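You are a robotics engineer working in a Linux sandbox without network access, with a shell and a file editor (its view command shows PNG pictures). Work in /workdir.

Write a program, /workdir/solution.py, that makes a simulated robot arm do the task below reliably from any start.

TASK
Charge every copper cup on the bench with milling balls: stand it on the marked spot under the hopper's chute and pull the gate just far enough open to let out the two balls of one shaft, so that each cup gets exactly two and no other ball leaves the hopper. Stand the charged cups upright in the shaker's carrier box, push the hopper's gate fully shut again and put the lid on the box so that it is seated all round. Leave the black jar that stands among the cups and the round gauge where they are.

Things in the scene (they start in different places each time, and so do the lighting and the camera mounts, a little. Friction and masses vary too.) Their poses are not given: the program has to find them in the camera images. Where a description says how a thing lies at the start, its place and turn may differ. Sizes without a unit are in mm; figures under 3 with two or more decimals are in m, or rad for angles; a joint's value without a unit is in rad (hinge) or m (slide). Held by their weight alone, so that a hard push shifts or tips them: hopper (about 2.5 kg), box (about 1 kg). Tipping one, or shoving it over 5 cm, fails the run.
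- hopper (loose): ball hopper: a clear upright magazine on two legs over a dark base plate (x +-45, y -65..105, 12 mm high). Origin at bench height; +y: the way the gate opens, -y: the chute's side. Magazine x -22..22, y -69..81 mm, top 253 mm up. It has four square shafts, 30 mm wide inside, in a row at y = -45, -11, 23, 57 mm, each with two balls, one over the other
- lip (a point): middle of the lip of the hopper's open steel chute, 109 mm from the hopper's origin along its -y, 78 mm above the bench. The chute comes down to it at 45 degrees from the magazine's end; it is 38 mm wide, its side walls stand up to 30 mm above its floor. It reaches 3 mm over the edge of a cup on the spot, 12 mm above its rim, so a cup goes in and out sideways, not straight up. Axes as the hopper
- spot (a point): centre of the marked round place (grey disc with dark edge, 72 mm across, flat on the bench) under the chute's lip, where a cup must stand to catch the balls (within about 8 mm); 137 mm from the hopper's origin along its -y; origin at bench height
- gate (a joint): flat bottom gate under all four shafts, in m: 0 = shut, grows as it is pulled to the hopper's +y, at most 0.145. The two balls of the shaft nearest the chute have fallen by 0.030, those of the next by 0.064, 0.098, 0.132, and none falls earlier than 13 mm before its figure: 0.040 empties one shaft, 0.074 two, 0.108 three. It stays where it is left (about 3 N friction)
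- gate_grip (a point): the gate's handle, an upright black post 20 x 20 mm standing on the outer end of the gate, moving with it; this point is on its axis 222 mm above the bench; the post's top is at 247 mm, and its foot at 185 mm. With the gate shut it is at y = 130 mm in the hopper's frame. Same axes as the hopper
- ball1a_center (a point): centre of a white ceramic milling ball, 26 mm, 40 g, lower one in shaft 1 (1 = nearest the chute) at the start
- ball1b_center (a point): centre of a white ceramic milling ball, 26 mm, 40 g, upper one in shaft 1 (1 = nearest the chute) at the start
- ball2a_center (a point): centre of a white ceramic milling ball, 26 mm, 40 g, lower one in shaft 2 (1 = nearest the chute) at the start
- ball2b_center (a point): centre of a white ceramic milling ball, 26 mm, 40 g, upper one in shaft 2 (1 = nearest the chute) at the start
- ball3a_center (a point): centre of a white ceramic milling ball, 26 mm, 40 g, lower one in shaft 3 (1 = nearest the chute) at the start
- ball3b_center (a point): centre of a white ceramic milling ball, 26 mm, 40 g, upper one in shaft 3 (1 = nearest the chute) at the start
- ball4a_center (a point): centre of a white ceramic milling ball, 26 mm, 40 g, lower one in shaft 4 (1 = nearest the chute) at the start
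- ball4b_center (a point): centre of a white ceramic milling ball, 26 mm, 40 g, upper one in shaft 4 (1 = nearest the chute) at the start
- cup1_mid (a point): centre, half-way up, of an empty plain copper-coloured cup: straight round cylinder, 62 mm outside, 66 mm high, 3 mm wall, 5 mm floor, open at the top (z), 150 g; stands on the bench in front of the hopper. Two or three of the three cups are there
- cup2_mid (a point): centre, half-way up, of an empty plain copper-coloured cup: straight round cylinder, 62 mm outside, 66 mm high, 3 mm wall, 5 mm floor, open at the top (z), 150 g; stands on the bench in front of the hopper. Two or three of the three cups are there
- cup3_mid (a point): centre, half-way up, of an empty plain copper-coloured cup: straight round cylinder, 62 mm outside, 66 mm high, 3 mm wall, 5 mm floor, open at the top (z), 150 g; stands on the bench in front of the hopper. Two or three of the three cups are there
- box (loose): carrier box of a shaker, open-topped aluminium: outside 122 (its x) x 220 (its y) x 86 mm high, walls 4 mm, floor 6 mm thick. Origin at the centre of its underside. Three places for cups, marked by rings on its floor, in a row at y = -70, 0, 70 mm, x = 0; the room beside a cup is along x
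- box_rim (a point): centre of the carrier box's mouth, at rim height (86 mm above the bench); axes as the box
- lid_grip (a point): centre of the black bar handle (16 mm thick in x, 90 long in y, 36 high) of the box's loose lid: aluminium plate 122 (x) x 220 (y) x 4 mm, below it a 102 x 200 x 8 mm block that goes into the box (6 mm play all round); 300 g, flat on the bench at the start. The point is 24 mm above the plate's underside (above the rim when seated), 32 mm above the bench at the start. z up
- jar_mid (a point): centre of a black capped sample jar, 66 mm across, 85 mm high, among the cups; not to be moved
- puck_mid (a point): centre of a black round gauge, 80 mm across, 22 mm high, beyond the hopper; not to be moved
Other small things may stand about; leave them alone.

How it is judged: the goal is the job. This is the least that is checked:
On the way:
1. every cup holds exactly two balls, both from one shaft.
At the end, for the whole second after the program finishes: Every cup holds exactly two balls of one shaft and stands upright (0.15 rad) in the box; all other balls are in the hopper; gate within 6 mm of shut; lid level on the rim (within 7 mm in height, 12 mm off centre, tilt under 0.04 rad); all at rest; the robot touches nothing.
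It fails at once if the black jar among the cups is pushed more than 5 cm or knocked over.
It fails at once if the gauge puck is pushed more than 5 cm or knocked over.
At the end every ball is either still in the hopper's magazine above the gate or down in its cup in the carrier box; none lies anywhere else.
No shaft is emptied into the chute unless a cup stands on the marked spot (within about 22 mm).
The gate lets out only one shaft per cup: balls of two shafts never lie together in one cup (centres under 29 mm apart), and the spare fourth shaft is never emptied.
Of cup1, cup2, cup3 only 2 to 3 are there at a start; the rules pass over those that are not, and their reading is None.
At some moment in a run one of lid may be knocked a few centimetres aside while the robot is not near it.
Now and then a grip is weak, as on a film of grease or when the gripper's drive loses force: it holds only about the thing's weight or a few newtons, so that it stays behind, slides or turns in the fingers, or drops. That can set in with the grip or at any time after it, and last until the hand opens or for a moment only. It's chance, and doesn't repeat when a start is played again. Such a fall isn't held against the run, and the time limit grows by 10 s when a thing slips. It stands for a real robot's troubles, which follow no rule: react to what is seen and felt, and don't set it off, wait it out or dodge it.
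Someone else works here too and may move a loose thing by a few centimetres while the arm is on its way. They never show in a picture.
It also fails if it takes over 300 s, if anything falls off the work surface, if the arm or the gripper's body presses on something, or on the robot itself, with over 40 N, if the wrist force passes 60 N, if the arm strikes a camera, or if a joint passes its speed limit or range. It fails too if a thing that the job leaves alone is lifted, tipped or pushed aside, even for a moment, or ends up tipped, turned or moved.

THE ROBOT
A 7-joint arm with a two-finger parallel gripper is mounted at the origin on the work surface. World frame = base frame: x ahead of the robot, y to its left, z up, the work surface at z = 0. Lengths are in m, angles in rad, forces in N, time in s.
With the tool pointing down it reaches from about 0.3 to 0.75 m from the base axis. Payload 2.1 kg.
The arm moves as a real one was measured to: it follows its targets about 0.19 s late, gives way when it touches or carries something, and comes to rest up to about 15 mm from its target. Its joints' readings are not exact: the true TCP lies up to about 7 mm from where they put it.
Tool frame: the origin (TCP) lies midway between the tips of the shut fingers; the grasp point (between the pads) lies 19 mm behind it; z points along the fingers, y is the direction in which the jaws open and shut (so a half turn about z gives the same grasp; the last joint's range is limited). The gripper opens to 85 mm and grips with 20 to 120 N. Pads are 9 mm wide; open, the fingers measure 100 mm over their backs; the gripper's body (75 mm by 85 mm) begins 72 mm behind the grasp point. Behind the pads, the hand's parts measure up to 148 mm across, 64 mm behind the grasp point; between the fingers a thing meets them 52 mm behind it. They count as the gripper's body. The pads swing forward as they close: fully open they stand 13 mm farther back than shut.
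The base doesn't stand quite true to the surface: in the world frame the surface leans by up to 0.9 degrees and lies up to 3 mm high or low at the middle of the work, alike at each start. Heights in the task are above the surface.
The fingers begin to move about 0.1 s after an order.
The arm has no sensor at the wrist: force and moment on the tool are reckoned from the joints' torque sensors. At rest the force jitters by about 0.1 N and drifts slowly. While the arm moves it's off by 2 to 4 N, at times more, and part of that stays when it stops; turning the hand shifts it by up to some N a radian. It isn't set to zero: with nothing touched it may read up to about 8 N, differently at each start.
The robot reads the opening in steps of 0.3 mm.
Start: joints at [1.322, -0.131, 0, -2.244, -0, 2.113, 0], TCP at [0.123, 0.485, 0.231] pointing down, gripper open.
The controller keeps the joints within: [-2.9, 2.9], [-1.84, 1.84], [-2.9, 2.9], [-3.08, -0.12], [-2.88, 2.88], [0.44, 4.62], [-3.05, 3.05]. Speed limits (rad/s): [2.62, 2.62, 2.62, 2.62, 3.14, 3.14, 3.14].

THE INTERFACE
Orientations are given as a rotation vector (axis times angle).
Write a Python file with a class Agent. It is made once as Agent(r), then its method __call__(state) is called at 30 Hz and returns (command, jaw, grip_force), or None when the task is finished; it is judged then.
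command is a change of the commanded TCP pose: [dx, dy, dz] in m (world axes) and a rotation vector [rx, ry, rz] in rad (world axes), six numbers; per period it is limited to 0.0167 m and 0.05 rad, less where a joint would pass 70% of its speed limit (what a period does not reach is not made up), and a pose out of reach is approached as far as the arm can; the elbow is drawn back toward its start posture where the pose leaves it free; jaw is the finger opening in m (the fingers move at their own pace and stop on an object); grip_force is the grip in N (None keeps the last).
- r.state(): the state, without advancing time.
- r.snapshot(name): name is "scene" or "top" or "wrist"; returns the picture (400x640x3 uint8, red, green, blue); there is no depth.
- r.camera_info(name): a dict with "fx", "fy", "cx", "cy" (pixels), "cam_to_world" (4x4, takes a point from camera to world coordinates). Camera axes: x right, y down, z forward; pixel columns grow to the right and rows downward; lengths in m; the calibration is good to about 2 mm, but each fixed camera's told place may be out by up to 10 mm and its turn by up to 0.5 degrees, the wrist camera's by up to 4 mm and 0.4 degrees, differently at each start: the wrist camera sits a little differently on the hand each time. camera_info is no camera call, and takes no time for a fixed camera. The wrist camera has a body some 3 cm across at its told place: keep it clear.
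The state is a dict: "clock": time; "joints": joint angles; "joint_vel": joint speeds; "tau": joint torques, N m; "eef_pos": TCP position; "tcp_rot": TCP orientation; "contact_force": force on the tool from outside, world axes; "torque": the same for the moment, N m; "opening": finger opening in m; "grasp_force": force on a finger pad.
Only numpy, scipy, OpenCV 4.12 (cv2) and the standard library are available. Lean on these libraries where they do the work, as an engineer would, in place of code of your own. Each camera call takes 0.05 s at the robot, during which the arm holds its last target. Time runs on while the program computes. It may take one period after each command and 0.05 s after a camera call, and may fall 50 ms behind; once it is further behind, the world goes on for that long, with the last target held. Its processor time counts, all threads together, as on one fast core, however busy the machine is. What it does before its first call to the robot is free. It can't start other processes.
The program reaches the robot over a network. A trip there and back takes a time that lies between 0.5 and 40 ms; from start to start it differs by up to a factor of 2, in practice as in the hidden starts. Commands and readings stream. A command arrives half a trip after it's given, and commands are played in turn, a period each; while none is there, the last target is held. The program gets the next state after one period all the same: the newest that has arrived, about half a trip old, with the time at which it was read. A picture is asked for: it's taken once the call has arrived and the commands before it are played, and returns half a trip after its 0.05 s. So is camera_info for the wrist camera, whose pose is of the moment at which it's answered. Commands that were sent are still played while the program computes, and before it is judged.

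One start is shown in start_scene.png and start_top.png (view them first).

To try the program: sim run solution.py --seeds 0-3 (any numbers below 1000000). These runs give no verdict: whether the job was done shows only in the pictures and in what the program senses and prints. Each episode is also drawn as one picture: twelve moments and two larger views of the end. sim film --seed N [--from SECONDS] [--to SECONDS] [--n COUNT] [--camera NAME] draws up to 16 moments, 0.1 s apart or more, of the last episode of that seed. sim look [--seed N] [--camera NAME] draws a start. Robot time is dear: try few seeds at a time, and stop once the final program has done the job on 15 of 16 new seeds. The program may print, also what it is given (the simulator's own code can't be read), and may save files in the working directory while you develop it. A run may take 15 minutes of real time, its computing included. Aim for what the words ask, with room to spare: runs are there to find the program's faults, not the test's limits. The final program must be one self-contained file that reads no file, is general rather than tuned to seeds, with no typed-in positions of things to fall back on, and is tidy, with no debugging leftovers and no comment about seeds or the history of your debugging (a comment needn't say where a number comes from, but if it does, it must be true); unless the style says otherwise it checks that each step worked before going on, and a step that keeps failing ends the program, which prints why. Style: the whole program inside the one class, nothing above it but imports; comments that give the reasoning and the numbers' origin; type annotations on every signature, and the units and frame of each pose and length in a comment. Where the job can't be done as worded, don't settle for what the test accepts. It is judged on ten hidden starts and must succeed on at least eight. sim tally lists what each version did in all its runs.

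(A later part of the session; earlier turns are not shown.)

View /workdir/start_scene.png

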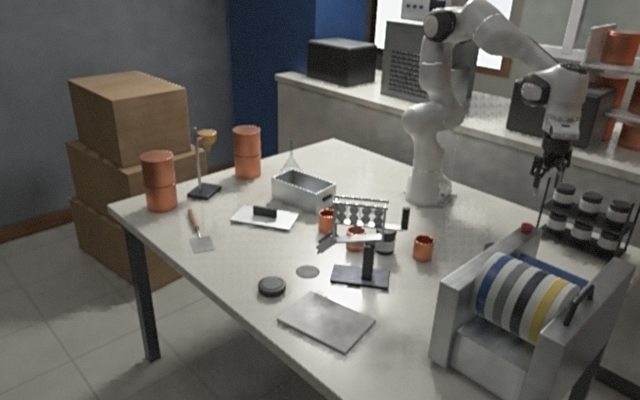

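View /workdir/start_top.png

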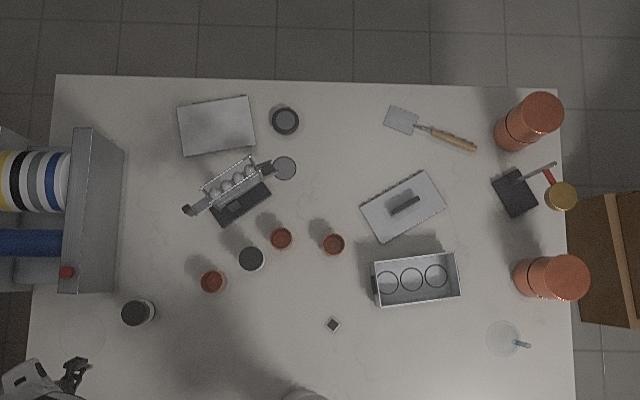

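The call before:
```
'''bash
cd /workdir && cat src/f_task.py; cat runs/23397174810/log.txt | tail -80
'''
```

```text
    # ------------------------------------------------------------------ handling

    def pick(self, thing: Thing, plan: Callable[[], Optional[Site]]) -> Generator:
        """Takes up a cup or the lid; plan() gives the Site for where it is known to stand."""
        site = plan()
        for _ in range(4):
            if not site:
                self.lost = thing  # a fresh look may show more room
                raise self.Mishap(f"there is no room to grasp the {thing.kind}")
            standoff, yaw = self.along(site.stance, site.empty_way)[0], site.stance[3] - thing.yaw
            self.jaw = site.opening
            yield from self.travel(standoff)
            view = yield from self.measure(thing)
            # The grasp is kept while it has room, or two alike ones could take turns for ever.
            yaw += thing.yaw
            kept = self.plan_site(thing, thing.pose, [site.stance[4]], yaw, [yaw])
            site = kept if kept and kept.merit > min(site.merit, 0.008) - 0.003 else plan()
            if site and (np.abs(self.along(site.stance, site.empty_way)[0] - standoff)
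                         < (0.012, 0.012, 0.012, 0.07, 0.01)).all():
                break
        else:
            raise self.Mishap(f"the {thing.kind} does not stay where it was seen")
        if thing.charged:
            self.check_charge(view, thing)
        yield from self.open_hand(site.opening)
        yield from self.glide([*self.along(site.stance, site.empty_way), site.stance])
        yield from self.settle(0.0015)
        grip = self.GRIPS[thing.kind]
        unladen = self.state["contact_force"][2]
        yield from self.close_hand(grip.width, self.SQUEEZE)
        # The fingers have centred the thing between them.
        self.hold = np.linalg.inv(self.measured()) @ thing.pose
        self.hold[1, 3] -= (self.hold @ (0, 0, grip.height, 1))[1]
        self.held, thing.on_spot, thing.stowed = thing, False, False
        # Pictures before and after a short lift show whether the thing creeps in the fingers.
        yield from self.look()
        if self.failing:
            yield from self.let_go(site.opening, site.empty_way)
            raise self.Mishap(f"the grip on the {thing.kind} is weak")
        gripped, self.firm = self.hold, np.eye(6)
        yield from self.glide(self.along(site.stance, site.laden_way))
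        yield from self.look()
        creep = self.twist(self.hold, gripped)[:3]
        # No load weighs over 3 N, and a move shifts the reading by some 4 N.
        caught = unladen - self.state["contact_force"][2] > 9.0
        if caught or self.failing or np.linalg.norm(creep) > grip.creep:
            yield from self.land(site.stance[2] + creep[2])
            yield from self.let_go(site.opening, site.empty_way)
            raise self.Mishap(f"the {thing.kind} {'caught on something' if caught else 'crept in the hand'}")

    def land(self, floor: float) -> Generator:
        """Sets the held thing straight down in haste; floor as for touch_down (m)."""
        above = np.r_[self.stance[:2], min(floor + 0.008, self.stance[2]), self.stance[3:]]
        yield from self.follow(self.timed([above], 0.35, 0), 12.0)
        yield from self.touch_down(floor)

    def lower(self, site: Site, leeway: float) -> Generator:
        """Sets the held thing down at a site.

        If it meets something more than leeway (m) too high, it is lifted again instead,
        unless the reason is that it has slid down in the fingers.
        """
        thing = self.held
        stops = self.along(site.stance, [*site.laden_way[::-1], (0, 0, 0.005)])
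        if np.abs(stops[0] - self.stance).max() > 0.002:
            yield from self.travel(stops[0])
        yield from self.glide(stops[1:], 0.08)
        yield from self.settle(0.0012)
        too_high = yield from self.touch_down(site.stance[2])
        if too_high > leeway:
            planned = self.hold
            yield from self.look()
            if too_high - self.twist(self.hold, planned)[2] > leeway:
                self.firm = np.eye(6)
                yield from self.glide(stops[::-1])
                raise self.Mishap(f"the {thing.kind} came down {too_high:.3f} m too high")

    def let_go(self, opening: float, way: list) -> Generator:
        """Opens the hand (m) and draws it back along a way (shifts, bench frame, m)."""
        thing, self.firm = self.held, np.zeros((6, 6))
        yield from self.open_hand(opening)
        self.firm = np.eye(6)
        thing.pose = self.upright(thing.pose[:3, 3], thing.yaw)
        yield from self.glide(self.along(self.stance, way), 0.2)

    def put(self, site: Site) -> Generator:
        """Leaves the held thing at a site, whose height as seen may be 8 mm out."""
        yield from self.lower(site, 0.008)
        yield from self.let_go(site.opening, site.empty_way)

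    def check_charge(self, view: View, cup: Thing) -> None:
        """Makes sure, if the picture shows it, that a charged cup has both its balls.

        A sheen on the copper can pass for a ball, so more than two is left to the gate's
        measured opening to rule out.
        """
        balls = self.count_balls(view, cup)
        if balls is not None and balls < 2:
            raise self.Mishap(f"a charged cup holds {balls} balls instead of 2")

    def lid_yaws(self, yaw: float) -> list:
        """The tool's two yaws for the lid lying at a yaw: jaws across the handle."""
        skew = np.pi / 2
        if self.held is self.lid:
            skew = self.stance[3] - self.lid.yaw
        return [yaw + skew, yaw + skew + np.pi]

    def plan_lid(self, place: np.ndarray) -> Optional[Site]:
        """The Site for the lid at a place (a pose, m)."""
        yaws = self.lid_yaws(np.arctan2(place[1, 0], place[0, 0]))
        leans = [self.stance[4]] if self.held else [0.0, 0.26, -0.26, 0.5, -0.5]
        return self.plan_site(self.lid, place, leans, self.stance[3], yaws)

    def plan_spot(self, cup: Thing, leans: Iterable[float], ignore: Iterable[Thing] = ()
                  ) -> Optional[Site]:
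        """The Site for a cup on the spot; None if something loose has to be moved first.

        The first ball knocks the cup away from the chute, and off-centre the second can then
        clip the rim and skip out. So the aim is 2 mm toward the hopper, and is given up, by up
        to the 8 mm allowed, only for what must not be moved.
        """
        # Places from different pictures disagree by too much to judge a tight fit.
        for thing, offset in self.beside_spot:
            if np.linalg.norm(self.spot()[:2] + offset - thing.xy) < 0.015:
                thing.pose = self.upright((*self.spot()[:2] + offset, 0))
        # Loose things must leave room for a 20 mm slide. More is asked before the cup is taken
        # up than after, so that a closer look does not overturn the plan.
        fixed = [thing for thing in self.things if thing.kind not in ("cup", "lid")]
        slide = self.hopper.outward([(0, self.SPOT_Y - y, 0.01) for y in (0, 0.01, 0.02)])
        gap = self.distances(slide, self.solids([cup, *ignore, *fixed])).min() - 0.031
        if gap < (0.003 if self.held else 0.012):
            return None
        rings = [self.circle(r, count=16) for r in (0.003, 0.005, 0.008)]
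        shifts = np.vstack([(0, 0.002), *(ring[np.argsort(-ring[:, 1])] for ring in rings)])
        places = self.hopper.outward(np.c_[shifts + (0, self.SPOT_Y), np.zeros(len(shifts))])
        gaps = np.minimum(self.distances(places + (0, 0, 0.01), self.solids(set(self.things) - set(fixed)))
                          - 0.031, 0.005)
        gaps[-16:] = np.minimum(gaps[-16:], 0.003)
        best = gaps.argmax()
        if gaps[best] < self.SCANT:
            return None
        away = self.hopper.yaw - np.copysign(np.pi / 2, next(iter(leans)))
        return self.plan_site(cup, self.upright(places[best]), leans, away, ignore=ignore)

    def plan_fetch(self, cup: Thing, ignore: Iterable[Thing] = ()) -> Optional[Site]:
        """The best grasp of a cup that also allows it to be stood on the spot."""
        best = None
        for lean in self.LEANS:
            if best and best.merit > self.AMPLE - 0.004 - 0.01 * abs(abs(lean) - self.LEANS[0]):
                break
            there = self.plan_spot(cup, [lean], ignore)
            here = there and self.plan_site(cup, cup.pose, [lean], there.stance[3], ignore=ignore)
            if here and (not best or min(here.merit, there.merit) > best.merit):
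                best = here._replace(merit=min(here.merit, there.merit))
        return best

    def free_slot(self) -> np.ndarray:
        """The pose (m) for the next cup in the box: the end rings first, then the middle one.

        The end cups go 1 mm outside their rings, 4 mm from the wall, which leaves the third
        9 mm of play on each side; it goes midway between them as they really stand.
        """
        taken = [self.box.inward(other.pose[:3, 3])[1] for other in self.stowed()]
        y = np.mean(taken) if len(taken) == 2 else np.copysign(0.071, -sum(taken) if taken else -1)
        return self.upright(self.box.outward((0, y, self.BOX_FLOOR)))

    def plan_slot(self, cup: Thing, lean: float) -> Optional[Site]:
        """The Site for a cup in the box, with the jaws across the box, where there is room."""
        yaws = self.box.yaw + np.array([-np.pi / 2, np.pi / 2])
        return self.plan_site(cup, self.free_slot(), [lean], self.stance[3], yaws)

    def set_aside(self, thing: Thing) -> Generator:
        """Moves a cup or the lid to the nearest bare place that is well clear of the spot."""
        if self.held is not thing:
            yield from self.pick(thing, lambda: self.plan_lid(thing.pose) if thing is self.lid else
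                                 self.plan_site(thing, thing.pose, self.LEANS, self.stance[3]))
        keep_free = np.array([[*self.spot()[:2], 0, 0, 0, 0, 0.1, 0.055]], np.float32)
        solids = np.vstack([self.solids(), keep_free, self.clutter])
        turns, wanted = ((0, -0.4, 0.4, -0.8, 0.8), 0.014) if thing is self.lid else ((0,), 0.035)
        places = sorted(product(np.arange(0.36, 0.73, 0.02), np.arange(-0.42, 0.43, 0.02), turns),
                        key=lambda p: np.hypot(*(p[:2] - thing.xy)) + 0.05 * abs(p[2]))
        own = self.load(thing.kind, np.eye(4))
        for start in range(0, len(places), 100):
            poses = np.array([self.upright((x, y, 0), thing.yaw + turn)
                              for x, y, turn in places[start:start + 100]])
            points = own[:, :3] @ poses[:, :3, :3].transpose(0, 2, 1) + poses[:, None, :3, 3]
            for pose in poses[(self.distances(points, solids) - own[:, 3]).min(axis=1) > wanted]:
                if self.in_box(replace(thing, pose=pose)):
                    continue
                site = (self.plan_lid(pose) if thing is self.lid else
                        self.plan_site(thing, pose, [self.stance[4]], self.stance[3]))
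                if site and site.merit > 0.006:
                    yield from self.put(site)
                    yield from self.measure(thing)
                    return
        raise self.Failure(f"there is no free place for the {thing.kind}")

    # ------------------------------------------------------------------ the job's steps

    def fetch(self, waiting: list) -> Generator:
        """Stands one of the waiting cups on the spot, or moves what prevents that."""
        if not self.held:
            waiting = sorted(waiting, key=lambda cup: np.linalg.norm(cup.xy - self.spot()[:2]))
            cup = next((cup for cup in waiting if (site := self.plan_fetch(cup)) and site.merit > 0.002),
                       None)
            if not cup:
                yield from self.make_room(waiting)
                return
            yield from self.pick(cup, lambda: self.plan_fetch(cup))
        cup, lean = self.held, self.stance[4]
        site = self.plan_spot(cup, [lean])
        if site:
            # From 75 mm back, the spot shows beyond the cup in the hand; with the hand leaning
            # the other way, it only shows from the side. Low is best, as a cup that falls from
            # there stays upright, and 45 mm still clear the flat things that lie about.
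            sides = (0, -0.09, 0.09) if lean > 0 else (-0.09, 0.09)
            shifts = [(x, -0.075, z) for z in (0.045, 0.11, 0.2) for x in sides]
            yield from self.peer(self.hopper, self.along(site.stance, shifts @ self.hopper.pose[:3, :3].T))
            site = self.plan_spot(cup, [lean])
        if not site:
            yield from self.set_aside(cup)
            raise self.Mishap("there was no room for the cup on the spot")
        spot = self.spot()[:2]
        self.stand = self.hopper.inward((self.tools(site.stance)[0] @ self.hold)[:3, 3])[:2]
        yield from self.put(site)
        yield from self.measure(cup)
        # The cup now hides most of the spot, so the earlier picture of that counts as well.
        off = np.linalg.norm(cup.xy - [spot, self.spot()[:2]], axis=1).min()
        if off > max(0.007, np.linalg.norm(self.stand - (0, self.SPOT_Y)) + 0.003):
            raise self.Mishap(f"the cup stands {off:.3f} m off the spot")
        cup.on_spot = True

    def make_room(self, waiting: list) -> Generator:
        """Sets aside the lid or a cup that keeps every waiting cup from the spot."""
        loose = sorted([self.lid, *waiting], key=lambda thing: self.distances(
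            self.spot(), self.solids(set(self.things) - {thing})).item())
        if not self.plan_spot(waiting[0], self.LEANS, loose):
            raise self.Failure("something that must stay where it is leaves no room on the spot")
        helpful = (thing for thing in loose
                   if any(self.plan_fetch(cup, [thing]) for cup in waiting if cup is not thing))
        for thing in chain(helpful, loose):
            if (self.plan_lid(thing.pose) if thing is self.lid else
                    self.plan_site(thing, thing.pose, self.LEANS, self.stance[3])):
                yield from self.set_aside(thing)
                return
        raise self.Failure("there is no room to grasp a cup")

    def move_gate(self, goal: float, cup: Optional[Thing] = None) -> Generator:
        """Sets the gate to goal (m); cup must stand on the spot for it.

        The jaws close along the gate's way, so the pull does not rest on friction.
        """
        hopper = self.hopper

        def at_post(gate: float, height: float) -> np.ndarray:
            """The stance with the pads' middle at a height (m) on the post's axis."""
            stance = np.r_[hopper.outward((0, self.POST_Y + gate, height)), hopper.yaw, lean]
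            return stance + np.r_[0.016 * self.tools(stance)[0, :3, 2], 0, 0]

        # At 0.232 m the tips pass the gate plate and the knuckles pass the magazine's top by
        # 20 mm; at 0.30 m the tips are 35 mm above the post. 46 mm of opening fit beside the
        # magazine. Far out, the hand has to lean back toward the base.
< truncated lines 263-337 >
...s the next shaft into the cup on the spot."""
        yield from self.move_gate(self.GATE_STOPS[self.shafts_emptied], cup)
        self.shafts_emptied += 1
        cup.charged, cup.on_spot = True, False
        # The balls knock the cup 10 to 20 mm on, away from the chute, if nothing stops it.
        room = self.distances(cup.outward((0, 0, 0.01)), self.solids([cup, self.hopper])) - 0.031
        slide = np.clip(room, 0, 0.013)
        cup.pose = self.shifted(cup.pose, np.r_[-slide * self.hopper.pose[:3, 1], 0, 0, 0])

    def stow(self, cup: Thing) -> Generator:
        """Stands a charged cup in the box."""
        def plan() -> Optional[Agent.Site]:
            """A grasp with a lean that also fits into the box, if there is one."""
            leans = [lean for lean in self.LEANS[:6] if self.plan_slot(cup, lean)]
            return self.plan_site(cup, cup.pose, leans or self.LEANS, self.hopper.yaw - np.pi / 2)

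        if self.held is not cup:
            yield from self.pick(cup, plan)
        lean = self.stance[4]
        site = self.plan_slot(cup, lean)
        inward = self.box.xy - self.free_slot()[:2, 3]
        if site:
            # From nearer the middle, an end wall shows beside the cup in the hand.
            shifts = [np.r_[0.6 * inward, 0.105] + self.box.pose[:3, :3] @ (x, 0, z)
                      for x, z in ((0, 0), (0.06, 0.02), (-0.06, 0.02), (0, 0.1))]
            yield from self.peer(self.box, self.along(site.stance, shifts))
            site = self.plan_slot(cup, lean)
        if not site:
            yield from self.set_aside(cup)
            raise self.Mishap("there was no room for the cup in the box")
        # An end cup passes the rim (80 mm up) 6 mm further from the wall than it will stand.
        entry = 0.085 * inward * (len(self.stowed()) < 2)
        yield from self.glide(self.along(site.stance, [(*entry, 0.095)]))
        yield from self.settle(0.0012)
        yield from self.glide(self.along(site.stance, [(*entry, 0.055), (0, 0, 0.02)]), 0.1)
        yield from self.put(site)
        view = yield from self.measure(self.box, cup)
        self.accept(view, cup)

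    def accept(self, view: View, cup: Thing) -> None:
        """Counts a charged cup as stowed if it stands in the box where it leaves room for
        those still to come."""
        self.check_charge(view, cup)
        # m from the box's middle. Of three cups, end ones at 64 mm still leave the last 2 mm
        # of play on each side; of two, the first need only be clearly in one half.
        cups = len(self.all_of("cup"))
        needed = 0.0 if len(self.stowed()) == cups - 1 else 0.064 if cups == 3 else 0.01
        if not self.in_box(cup) or abs(self.box.inward(cup.pose[:3, 3])[1]) < needed:
            raise self.Mishap("a cup is not on its place in the box")
        cup.stowed = True

    def cover(self) -> Generator:
        """Puts the lid on the box and makes sure that it has dropped in."""
        lid, box = self.lid, self.box
        if self.held is not lid:
            yield from self.pick(lid, lambda: self.plan_lid(lid.pose))

        def plan() -> Agent.Site:
            """The Site for the lid on the box as last seen."""
            site = self.plan_lid(self.upright(box.outward((0, 0, self.LID_SEAT)), box.yaw))
            if not site:
                raise self.Failure("there is no room to put the lid on")
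            return site

        # From 100 mm to the side that it comes from, the lid leaves most of the box in sight.
        side = np.copysign(0.1, box.inward(lid.pose[:3, 3])[0])
        shifts = [box.pose[:3, :3] @ (x, 0, z) for z in (0.07, 0.15) for x in (side, -side)]
        yield from self.peer(box, self.along(plan().stance, shifts))
        site = plan()
        yield from self.glide(self.along(site.stance, [(0, 0, 0.025)]), 0.2)
        yield from self.settle(0.0012)
        yield from self.lower(site, 0.016)  # 8 mm more than for a cup, in case the block is caught
        yield from self.rub_in()
        yield from self.let_go(site.opening, site.empty_way)
        # The block has 6 mm of play, and pictures from two postures disagree by a few mm and
        # up to 0.027 rad. The box is now hidden, so its last pose has to serve.
        view = yield from self.look()
        if not self.find(view, lid):
            raise self.Mishap("the lid is not to be seen on the box")
        off = np.abs(np.abs(box.inward(lid.outward([(0, y, 0) for y in (-0.1, 0.1)]))[:, :2]) - (0, 0.1))
        if off.max() > 0.011 or lid.tilt > 0.04:
            raise self.Mishap(f"the lid lies {off.max():.3f} m off the box, tilted by {lid.tilt:.2f} rad")
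        self.covered = True

    def rub_in(self) -> Generator:
        """Rubs the lid round a 10 mm square on the rim, so that a caught block drops in.

        The hand aims 6 mm low, which with the servo soft in z presses with some 7 N.
        """
        start = self.stance
        square = [(x, y, -0.006) for x, y in (*self.oblong(0.005, 0.005), (0, 0))]
        self.firm = np.diag([1.0, 1, 0, 0, 0, 1])
        yield from self.follow(self.timed(self.along(start, square @ self.box.pose[:3, :3].T), 0.04, 0),
                               30.0)
        # Friction leaves the lid behind the hand's aim, so it is centred with the pressure off.
        self.stance = np.r_[start[:2], self.measured()[2, 3] + 0.001, start[3:]]
        yield from self.settle(0.0012)

    def set_down(self) -> Generator:
        """Stands the held thing on the bench at once, so that it can be gripped afresh."""
        thing, stance = self.held, self.straight_down()
        if stance is None:
            self.failing = False
            yield from self.set_aside(thing)
            return
        yield from self.land(stance[2])
        yield from self.let_go(self.GRIPS[thing.kind].openings[0], [-0.07 * self.measured()[:3, 2]])

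    def seek(self, thing: Thing) -> Generator:
        """Finds a thing again that has fallen or is not where it was, from higher and higher."""
        self.jaw = self.FULL_OPEN
        for height, reach in ((0.16, 0.08), (0.34, 0.2)):
            spheres, solids = self.hand(self.FULL_OPEN), self.solids([thing])
            options = np.array([self.within_reach(np.r_[thing.xy, height, self.stance[3] + turn, lean])
                                for turn, lean in ((0, self.stance[4]), (0, 0.26), (0, -0.26))])
            roomy = options[self.clearance(options, spheres, solids) > 0.015]
            if len(roomy):
                yield from self.travel(roomy[0])
                view = yield from self.look()
                if self.find(view, thing, reach):
                    self.lost = None
                    if thing.charged and self.in_box(thing):
                        self.find(view, self.box)
                        self.accept(view, thing)
                    return
        raise self.Mishap(f"the {thing.kind} is not to be seen standing anywhere near")

    def next_step(self) -> Optional[Generator]:
        """The step that the state of things calls for; None once the job is done."""
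        self.firm = np.eye(6)
        if self.held and self.state["opening"] < self.GRIPS[self.held.kind].width - 0.007:
            self.lost, self.held, self.failing = self.held, None, False
            self.lost.pose = self.upright((*self.lost.xy, 0), self.lost.yaw)
        if self.held and self.failing:
            return self.set_down()
        if self.lost:
            return self.seek(self.lost)
        if self.covered:
            return None
        self.glance()
        cups = [cup for cup in self.all_of("cup") if not cup.stowed]
        if cups and self.held is self.lid:
            return self.set_aside(self.lid)
        for cup in cups:
            if cup.charged:
                return self.stow(cup)
        for cup in cups:
            if cup.on_spot:
                return self.charge(cup)
        if cups:
            return self.fetch(cups)
        return self.cover() if self.gate_shut else self.shut_gate()

    def shut_gate(self) -> Generator:
        """Pushes the gate back to its stop."""
        yield from self.move_gate(0.0)
        self.gate_shut = True

    def run(self) -> Generator:
        """The whole job, step by step. After a mishap the next step is chosen afresh."""
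        yield from self.survey()
        progress, idle, trouble = None, 0, ""
        while step := self.next_step():
            try:
                yield from step
            except self.Mishap as mishap:
                trouble = f"; last, {mishap}"
                print(f"{self.state['clock']:.0f} s: {mishap}; trying again")
            reached = (self.shafts_emptied, len(self.stowed()), self.gate_shut, self.covered)
            progress, idle = reached, (idle + 1) * (reached == progress)
            if idle == 12:  # room for several slips, each of which takes up to three steps
                raise self.Failure(f"twelve steps brought no progress{trouble}")
        print(f"Done: {self.shafts_emptied} cups charged and boxed, gate shut, lid seated.")
36.3   find 18 cup True [402.  117.   -0.1] d [-2.4 -2.  -0.5] yaw -0.0 g 0.0 sup 0.78 tilt 0.000
36.3   find 18 cup True [ 539.9 -111.7   -0.2] d [-3.7  4.6 -0.2] yaw 0.2 g 0.0 sup 0.53 tilt 0.000
36.3   find 18 cup False [351.8 298.1   0.6] d [0. 0. 0.] yaw 0.0 g 0.0 [0.06, 0.24]
36.3 STEP fetch
40.2 VIEW 19 [ 0.542 -0.131  0.105  1.427 -0.26 ]
40.2   find 19 cup True [ 537.1 -101.2   -2.9] d [-6.6 15.1 -3. ] yaw 0.2 g 0.0 sup 0.56 tilt 0.000
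40.2   find 19 box True [ 482.3 -293.3   -4.2] d [-1.2 -0.4  0.3] yaw -3.6 g 0.0 sup 0.88 tilt 0.025
40.2   find 19 hopper True [552.8  40.1  -5.6] d [ 3.1  7.7 -3.9] yaw -8.2 g 1.2 sup 0.77 tilt 0.002
40.2   find 19 lid True [ 690.9 -192.7    0.5] d [ 26.3 -28.2  -1.2] yaw -17.0 g 0.0 sup 0.54 tilt 0.031
41.7 VIEW 20 [ 0.535 -0.116  0.102  1.427 -0.26 ]
41.7   find 20 cup True [536.9 -98.4  -4.2] d [-0.2  2.9 -1.3] yaw 0.2 g 0.0 sup 0.57 tilt 0.000
41.7   find 20 box True [ 486.4 -293.1   -1.9] d [4.1 0.1 2.3] yaw -3.5 g 0.0 sup 0.83 tilt 0.010
41.7   find 20 hopper False [552.8  40.1  -5.6] d [0. 0. 0.] yaw -8.2 g 1.2 [0.0, 0.29]
43.9 close [ 0.538 -0.094  0.028  1.427 -0.26 ] [ 0.8 -1.   0.9]
44.4 closed 0.060333000000000005 52.79318482040253
44.5 VIEW 21 [ 0.538 -0.094  0.028  1.427 -0.26 ]
44.5   hold [  3.2  -0.5 -20.7] sup 0.53 tilt [ 0.004 -0.   ]
46.2 VIEW 22 [ 0.533 -0.124  0.048  1.427 -0.26 ]
46.2   hold [  3.5  -0.4 -20.4] sup 0.67 tilt [ 0.009 -0.   ]
48.5 VIEW 23 [ 0.612 -0.179  0.074  1.427 -0.26 ]
48.5   hold [  2.7  -0.3 -21.2] sup 0.91 tilt [0.016 0.   ]
48.5   find 23 hopper True [554.7  38.8  -2.5] d [ 1.9 -1.3  3.1] yaw -7.3 g 1.2 sup 0.95 tilt 0.008
48.5   find 23 box False [ 486.4 -293.1   -1.9] d [0. 0. 0.] yaw -3.5 g 0.0 [0.45, 0.34]
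48.5   find 23 lid True [ 691.6 -199.    10.5] d [ 0.7 -6.3 10. ] yaw -17.0 g 0.0 sup 0.61 tilt 0.033
48.5 PUT [ 0.538 -0.092  0.031  1.443 -0.26 ] 0.085 [[-0.002, -0.019, 0.072]] [[0.0, 0.0, 0.004], [-0.004, -0.03, 0.004], [-0.004, -0.03, 0.02]] 0.012
53.4 touch -1.5 xyerr [ 0.8 -0.5]
54.6 VIEW 24 [ 0.536 -0.111  0.102  1.443 -0.26 ]
54.6   find 24 cup True [535.1 -97.8  -5.8] d [-2.7 -2.  -1.8] yaw 1.0 g 0.0 sup 0.56 tilt 0.000
54.6   find 24 box True [ 484.1 -293.    -4.9] d [-2.3  0.1 -3. ] yaw -3.5 g 0.0 sup 0.90 tilt 0.011
54.6   find 24 hopper True [553.6  46.   -1.8] d [-1.1  7.2  0.8] yaw -7.2 g 1.2 sup 0.90 tilt 0.003
54.6 VIEW 25 [ 0.536 -0.111  0.102  1.443 -0.26 ]
54.6   find 25 lid True [ 705.6 -192.6   -0.1] d [ 14.    6.4 -10.6] yaw -16.7 g 0.0 sup 0.88 tilt 0.000
54.6   find 25 cup True [403.1 119.1  -0. ] d [-1.4  0.2 -0.4] yaw -0.0 g 0.0 sup 0.84 tilt 0.000
54.6   find 25 cup True [343.9 293.7   0.1] d [-7.9 -4.4 -0.5] yaw 0.0 g 0.0 sup 0.73 tilt 0.000
54.6 STEP charge
58.5 VIEW 26 [ 0.57   0.176  0.282 -0.126  0.   ]
58.5   find 26 hopper True [544.8  31.9   8.9] d [ -8.8 -14.1  10.6] yaw -8.2 g 1.6 sup 0.66 tilt 0.010
58.5   gate 1.6 [0.0, 0.01, 0.01, 0.03, 0.05, 0.71, 0.58, 0.0, 0.0, 0.0, 0.0]
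59.9 VIEW 27 [ 0.563  0.162  0.293 -0.143  0.   ]
59.9   find 27 hopper True [546.5  30.3   8.5] d [ 1.9 -1.6 -0.4] yaw -7.7 g 0.7 sup 0.80 tilt 0.011
59.9   gate 0.7 [0.0, 0.0, 0.05, 0.05, 0.78, 0.81, 0.11, 0.0, 0.01, 0.01, 0.0]
61.6 close [ 0.564  0.16   0.225 -0.135  0.   ] [-1.3 -0.2  0.4]
62.1 closed 0.019110000000000002 21.72367215156555
62.1 VIEW 28 [ 0.564  0.16   0.225 -0.135  0.   ]
62.1   find 28 cup True [ 542.5 -110.6   -0.1] d [  7.4 -12.8   5.7] yaw 1.0 g 0.0 sup 0.60 tilt 0.000
62.1   find 28 hopper True [550.   29.3   9.2] d [ 3.6 -1.1  0.6] yaw -7.7 g 0.4 sup 0.41 tilt 0.000
65.0 VIEW 29 [ 0.57   0.203  0.293 -0.135  0.   ]
65.0   find 29 hopper True [544.6  29.4   8.7] d [-1.8 -1.   0.1] yaw -7.4 g 42.2 sup 0.80 tilt 0.012
65.0   gate 42.1 [0.0, 0.1, 0.05, 0.03, 0.79, 0.79, 0.79, 0.0, 0.01, 0.01, 0.0]
65.0 VIEW 30 [ 0.57   0.203  0.293 -0.135  0.   ]
65.0   find 30 lid True [ 705.9 -193.5   -0.5] d [ 14.3   5.5 -11. ] yaw -16.8 g 0.0 sup 0.93 tilt 0.000
65.0   find 30 cup True [403.2 118.   -0.1] d [-1.2 -1.  -0.5] yaw -0.0 g 0.0 sup 1.00 tilt 0.000
65.0   find 30 cup True [ 539.5 -120.4   -0.2] d [ 6.  -9.7  5.6] yaw 1.0 g 0.0 sup 0.85 tilt 0.000
65.0   find 30 cup False [351.8 298.1   0.6] d [0. 0. 0.] yaw 0.0 g 0.0 [0.11, 0.33]
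65.0 STEP stow
69.3 VIEW 31 [ 0.535 -0.123  0.1   -1.438  0.26 ]
69.3   find 31 cup True [ 534.8 -109.9   -3.6] d [1.3 0.8 2.1] yaw 1.0 g 0.0 sup 1.00 tilt 0.000
69.3   find 31 box False [ 484.1 -293.    -4.9] d [0. 0. 0.] yaw -3.5 g 0.0 [0.04, 0.0]
69.3   find 31 hopper False [544.6  29.4   8.8] d [0. 0. 0.] yaw -7.4 g 42.1 [0.08, 0.0]
69.3   balls 2
71.3 close [ 0.534 -0.103  0.03  -1.438  0.26 ] [-1.4  0.3  0.2]
71.8 closed 0.06006 50.3366450467729
71.9 VIEW 32 [ 0.534 -0.103  0.03  -1.438  0.26 ]
71.9   hold [  0.8   0.2 -21.5] sup 0.76 tilt [0.    0.001]
73.5 VIEW 33 [ 0.538 -0.132  0.05  -1.438  0.26 ]
73.5   hold [  0.8   0.2 -21.3] sup 0.75 tilt [0.001 0.004]
75.6 VIEW 34 [ 0.483 -0.315  0.141 -1.632  0.26 ]
75.6   hold [  0.9   0.1 -21.1] sup 0.75 tilt [0.007 0.006]
75.6   find 34 box True [ 489.5 -297.7   -3.8] d [ 5.4 -4.7  1.1] yaw -2.6 g 0.0 sup 0.86 tilt 0.019
78.8 PUT [ 0.487 -0.362  0.037 -1.616  0.26 ] 0.073 [[-0.001, -0.019, 0.072]] [[0.0, 0.0, 0.02]] 0.0029
81.1 touch -2.8 xyerr [0.2 0. ]
82.3 VIEW 35 [ 0.486 -0.382  0.107 -1.616  0.26 ]
82.3   find 35 box True [ 487.6 -294.7   -6.2] d [-1.9  3.  -2.4] yaw -2.6 g 0.0 sup 0.97 tilt 0.024
82.3   find 35 cup True [ 483.6 -368.3   -0.7] d [-2.8  0.5 -0.2] yaw -9.0 g 0.0 sup 0.75 tilt 0.000
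82.3   balls 2
82.3 VIEW 36 [ 0.486 -0.382  0.107 -1.616  0.26 ]
82.3   find 36 lid True [ 705.8 -193.5   -0.5] d [ 14.2   5.4 -11. ] yaw -16.7 g 0.0 sup 0.94 tilt 0.000
82.3   find 36 cup True [404.5 120.5   0.4] d [0.1 1.6 0. ] yaw -0.0 g 0.0 sup 0.52 tilt 0.000
82.3   find 36 cup True [343.8 293.8  -0.1] d [-8.  -4.3 -0.7] yaw 0.0 g 0.0 sup 0.77 tilt 0.000
82.3 STEP fetch
```

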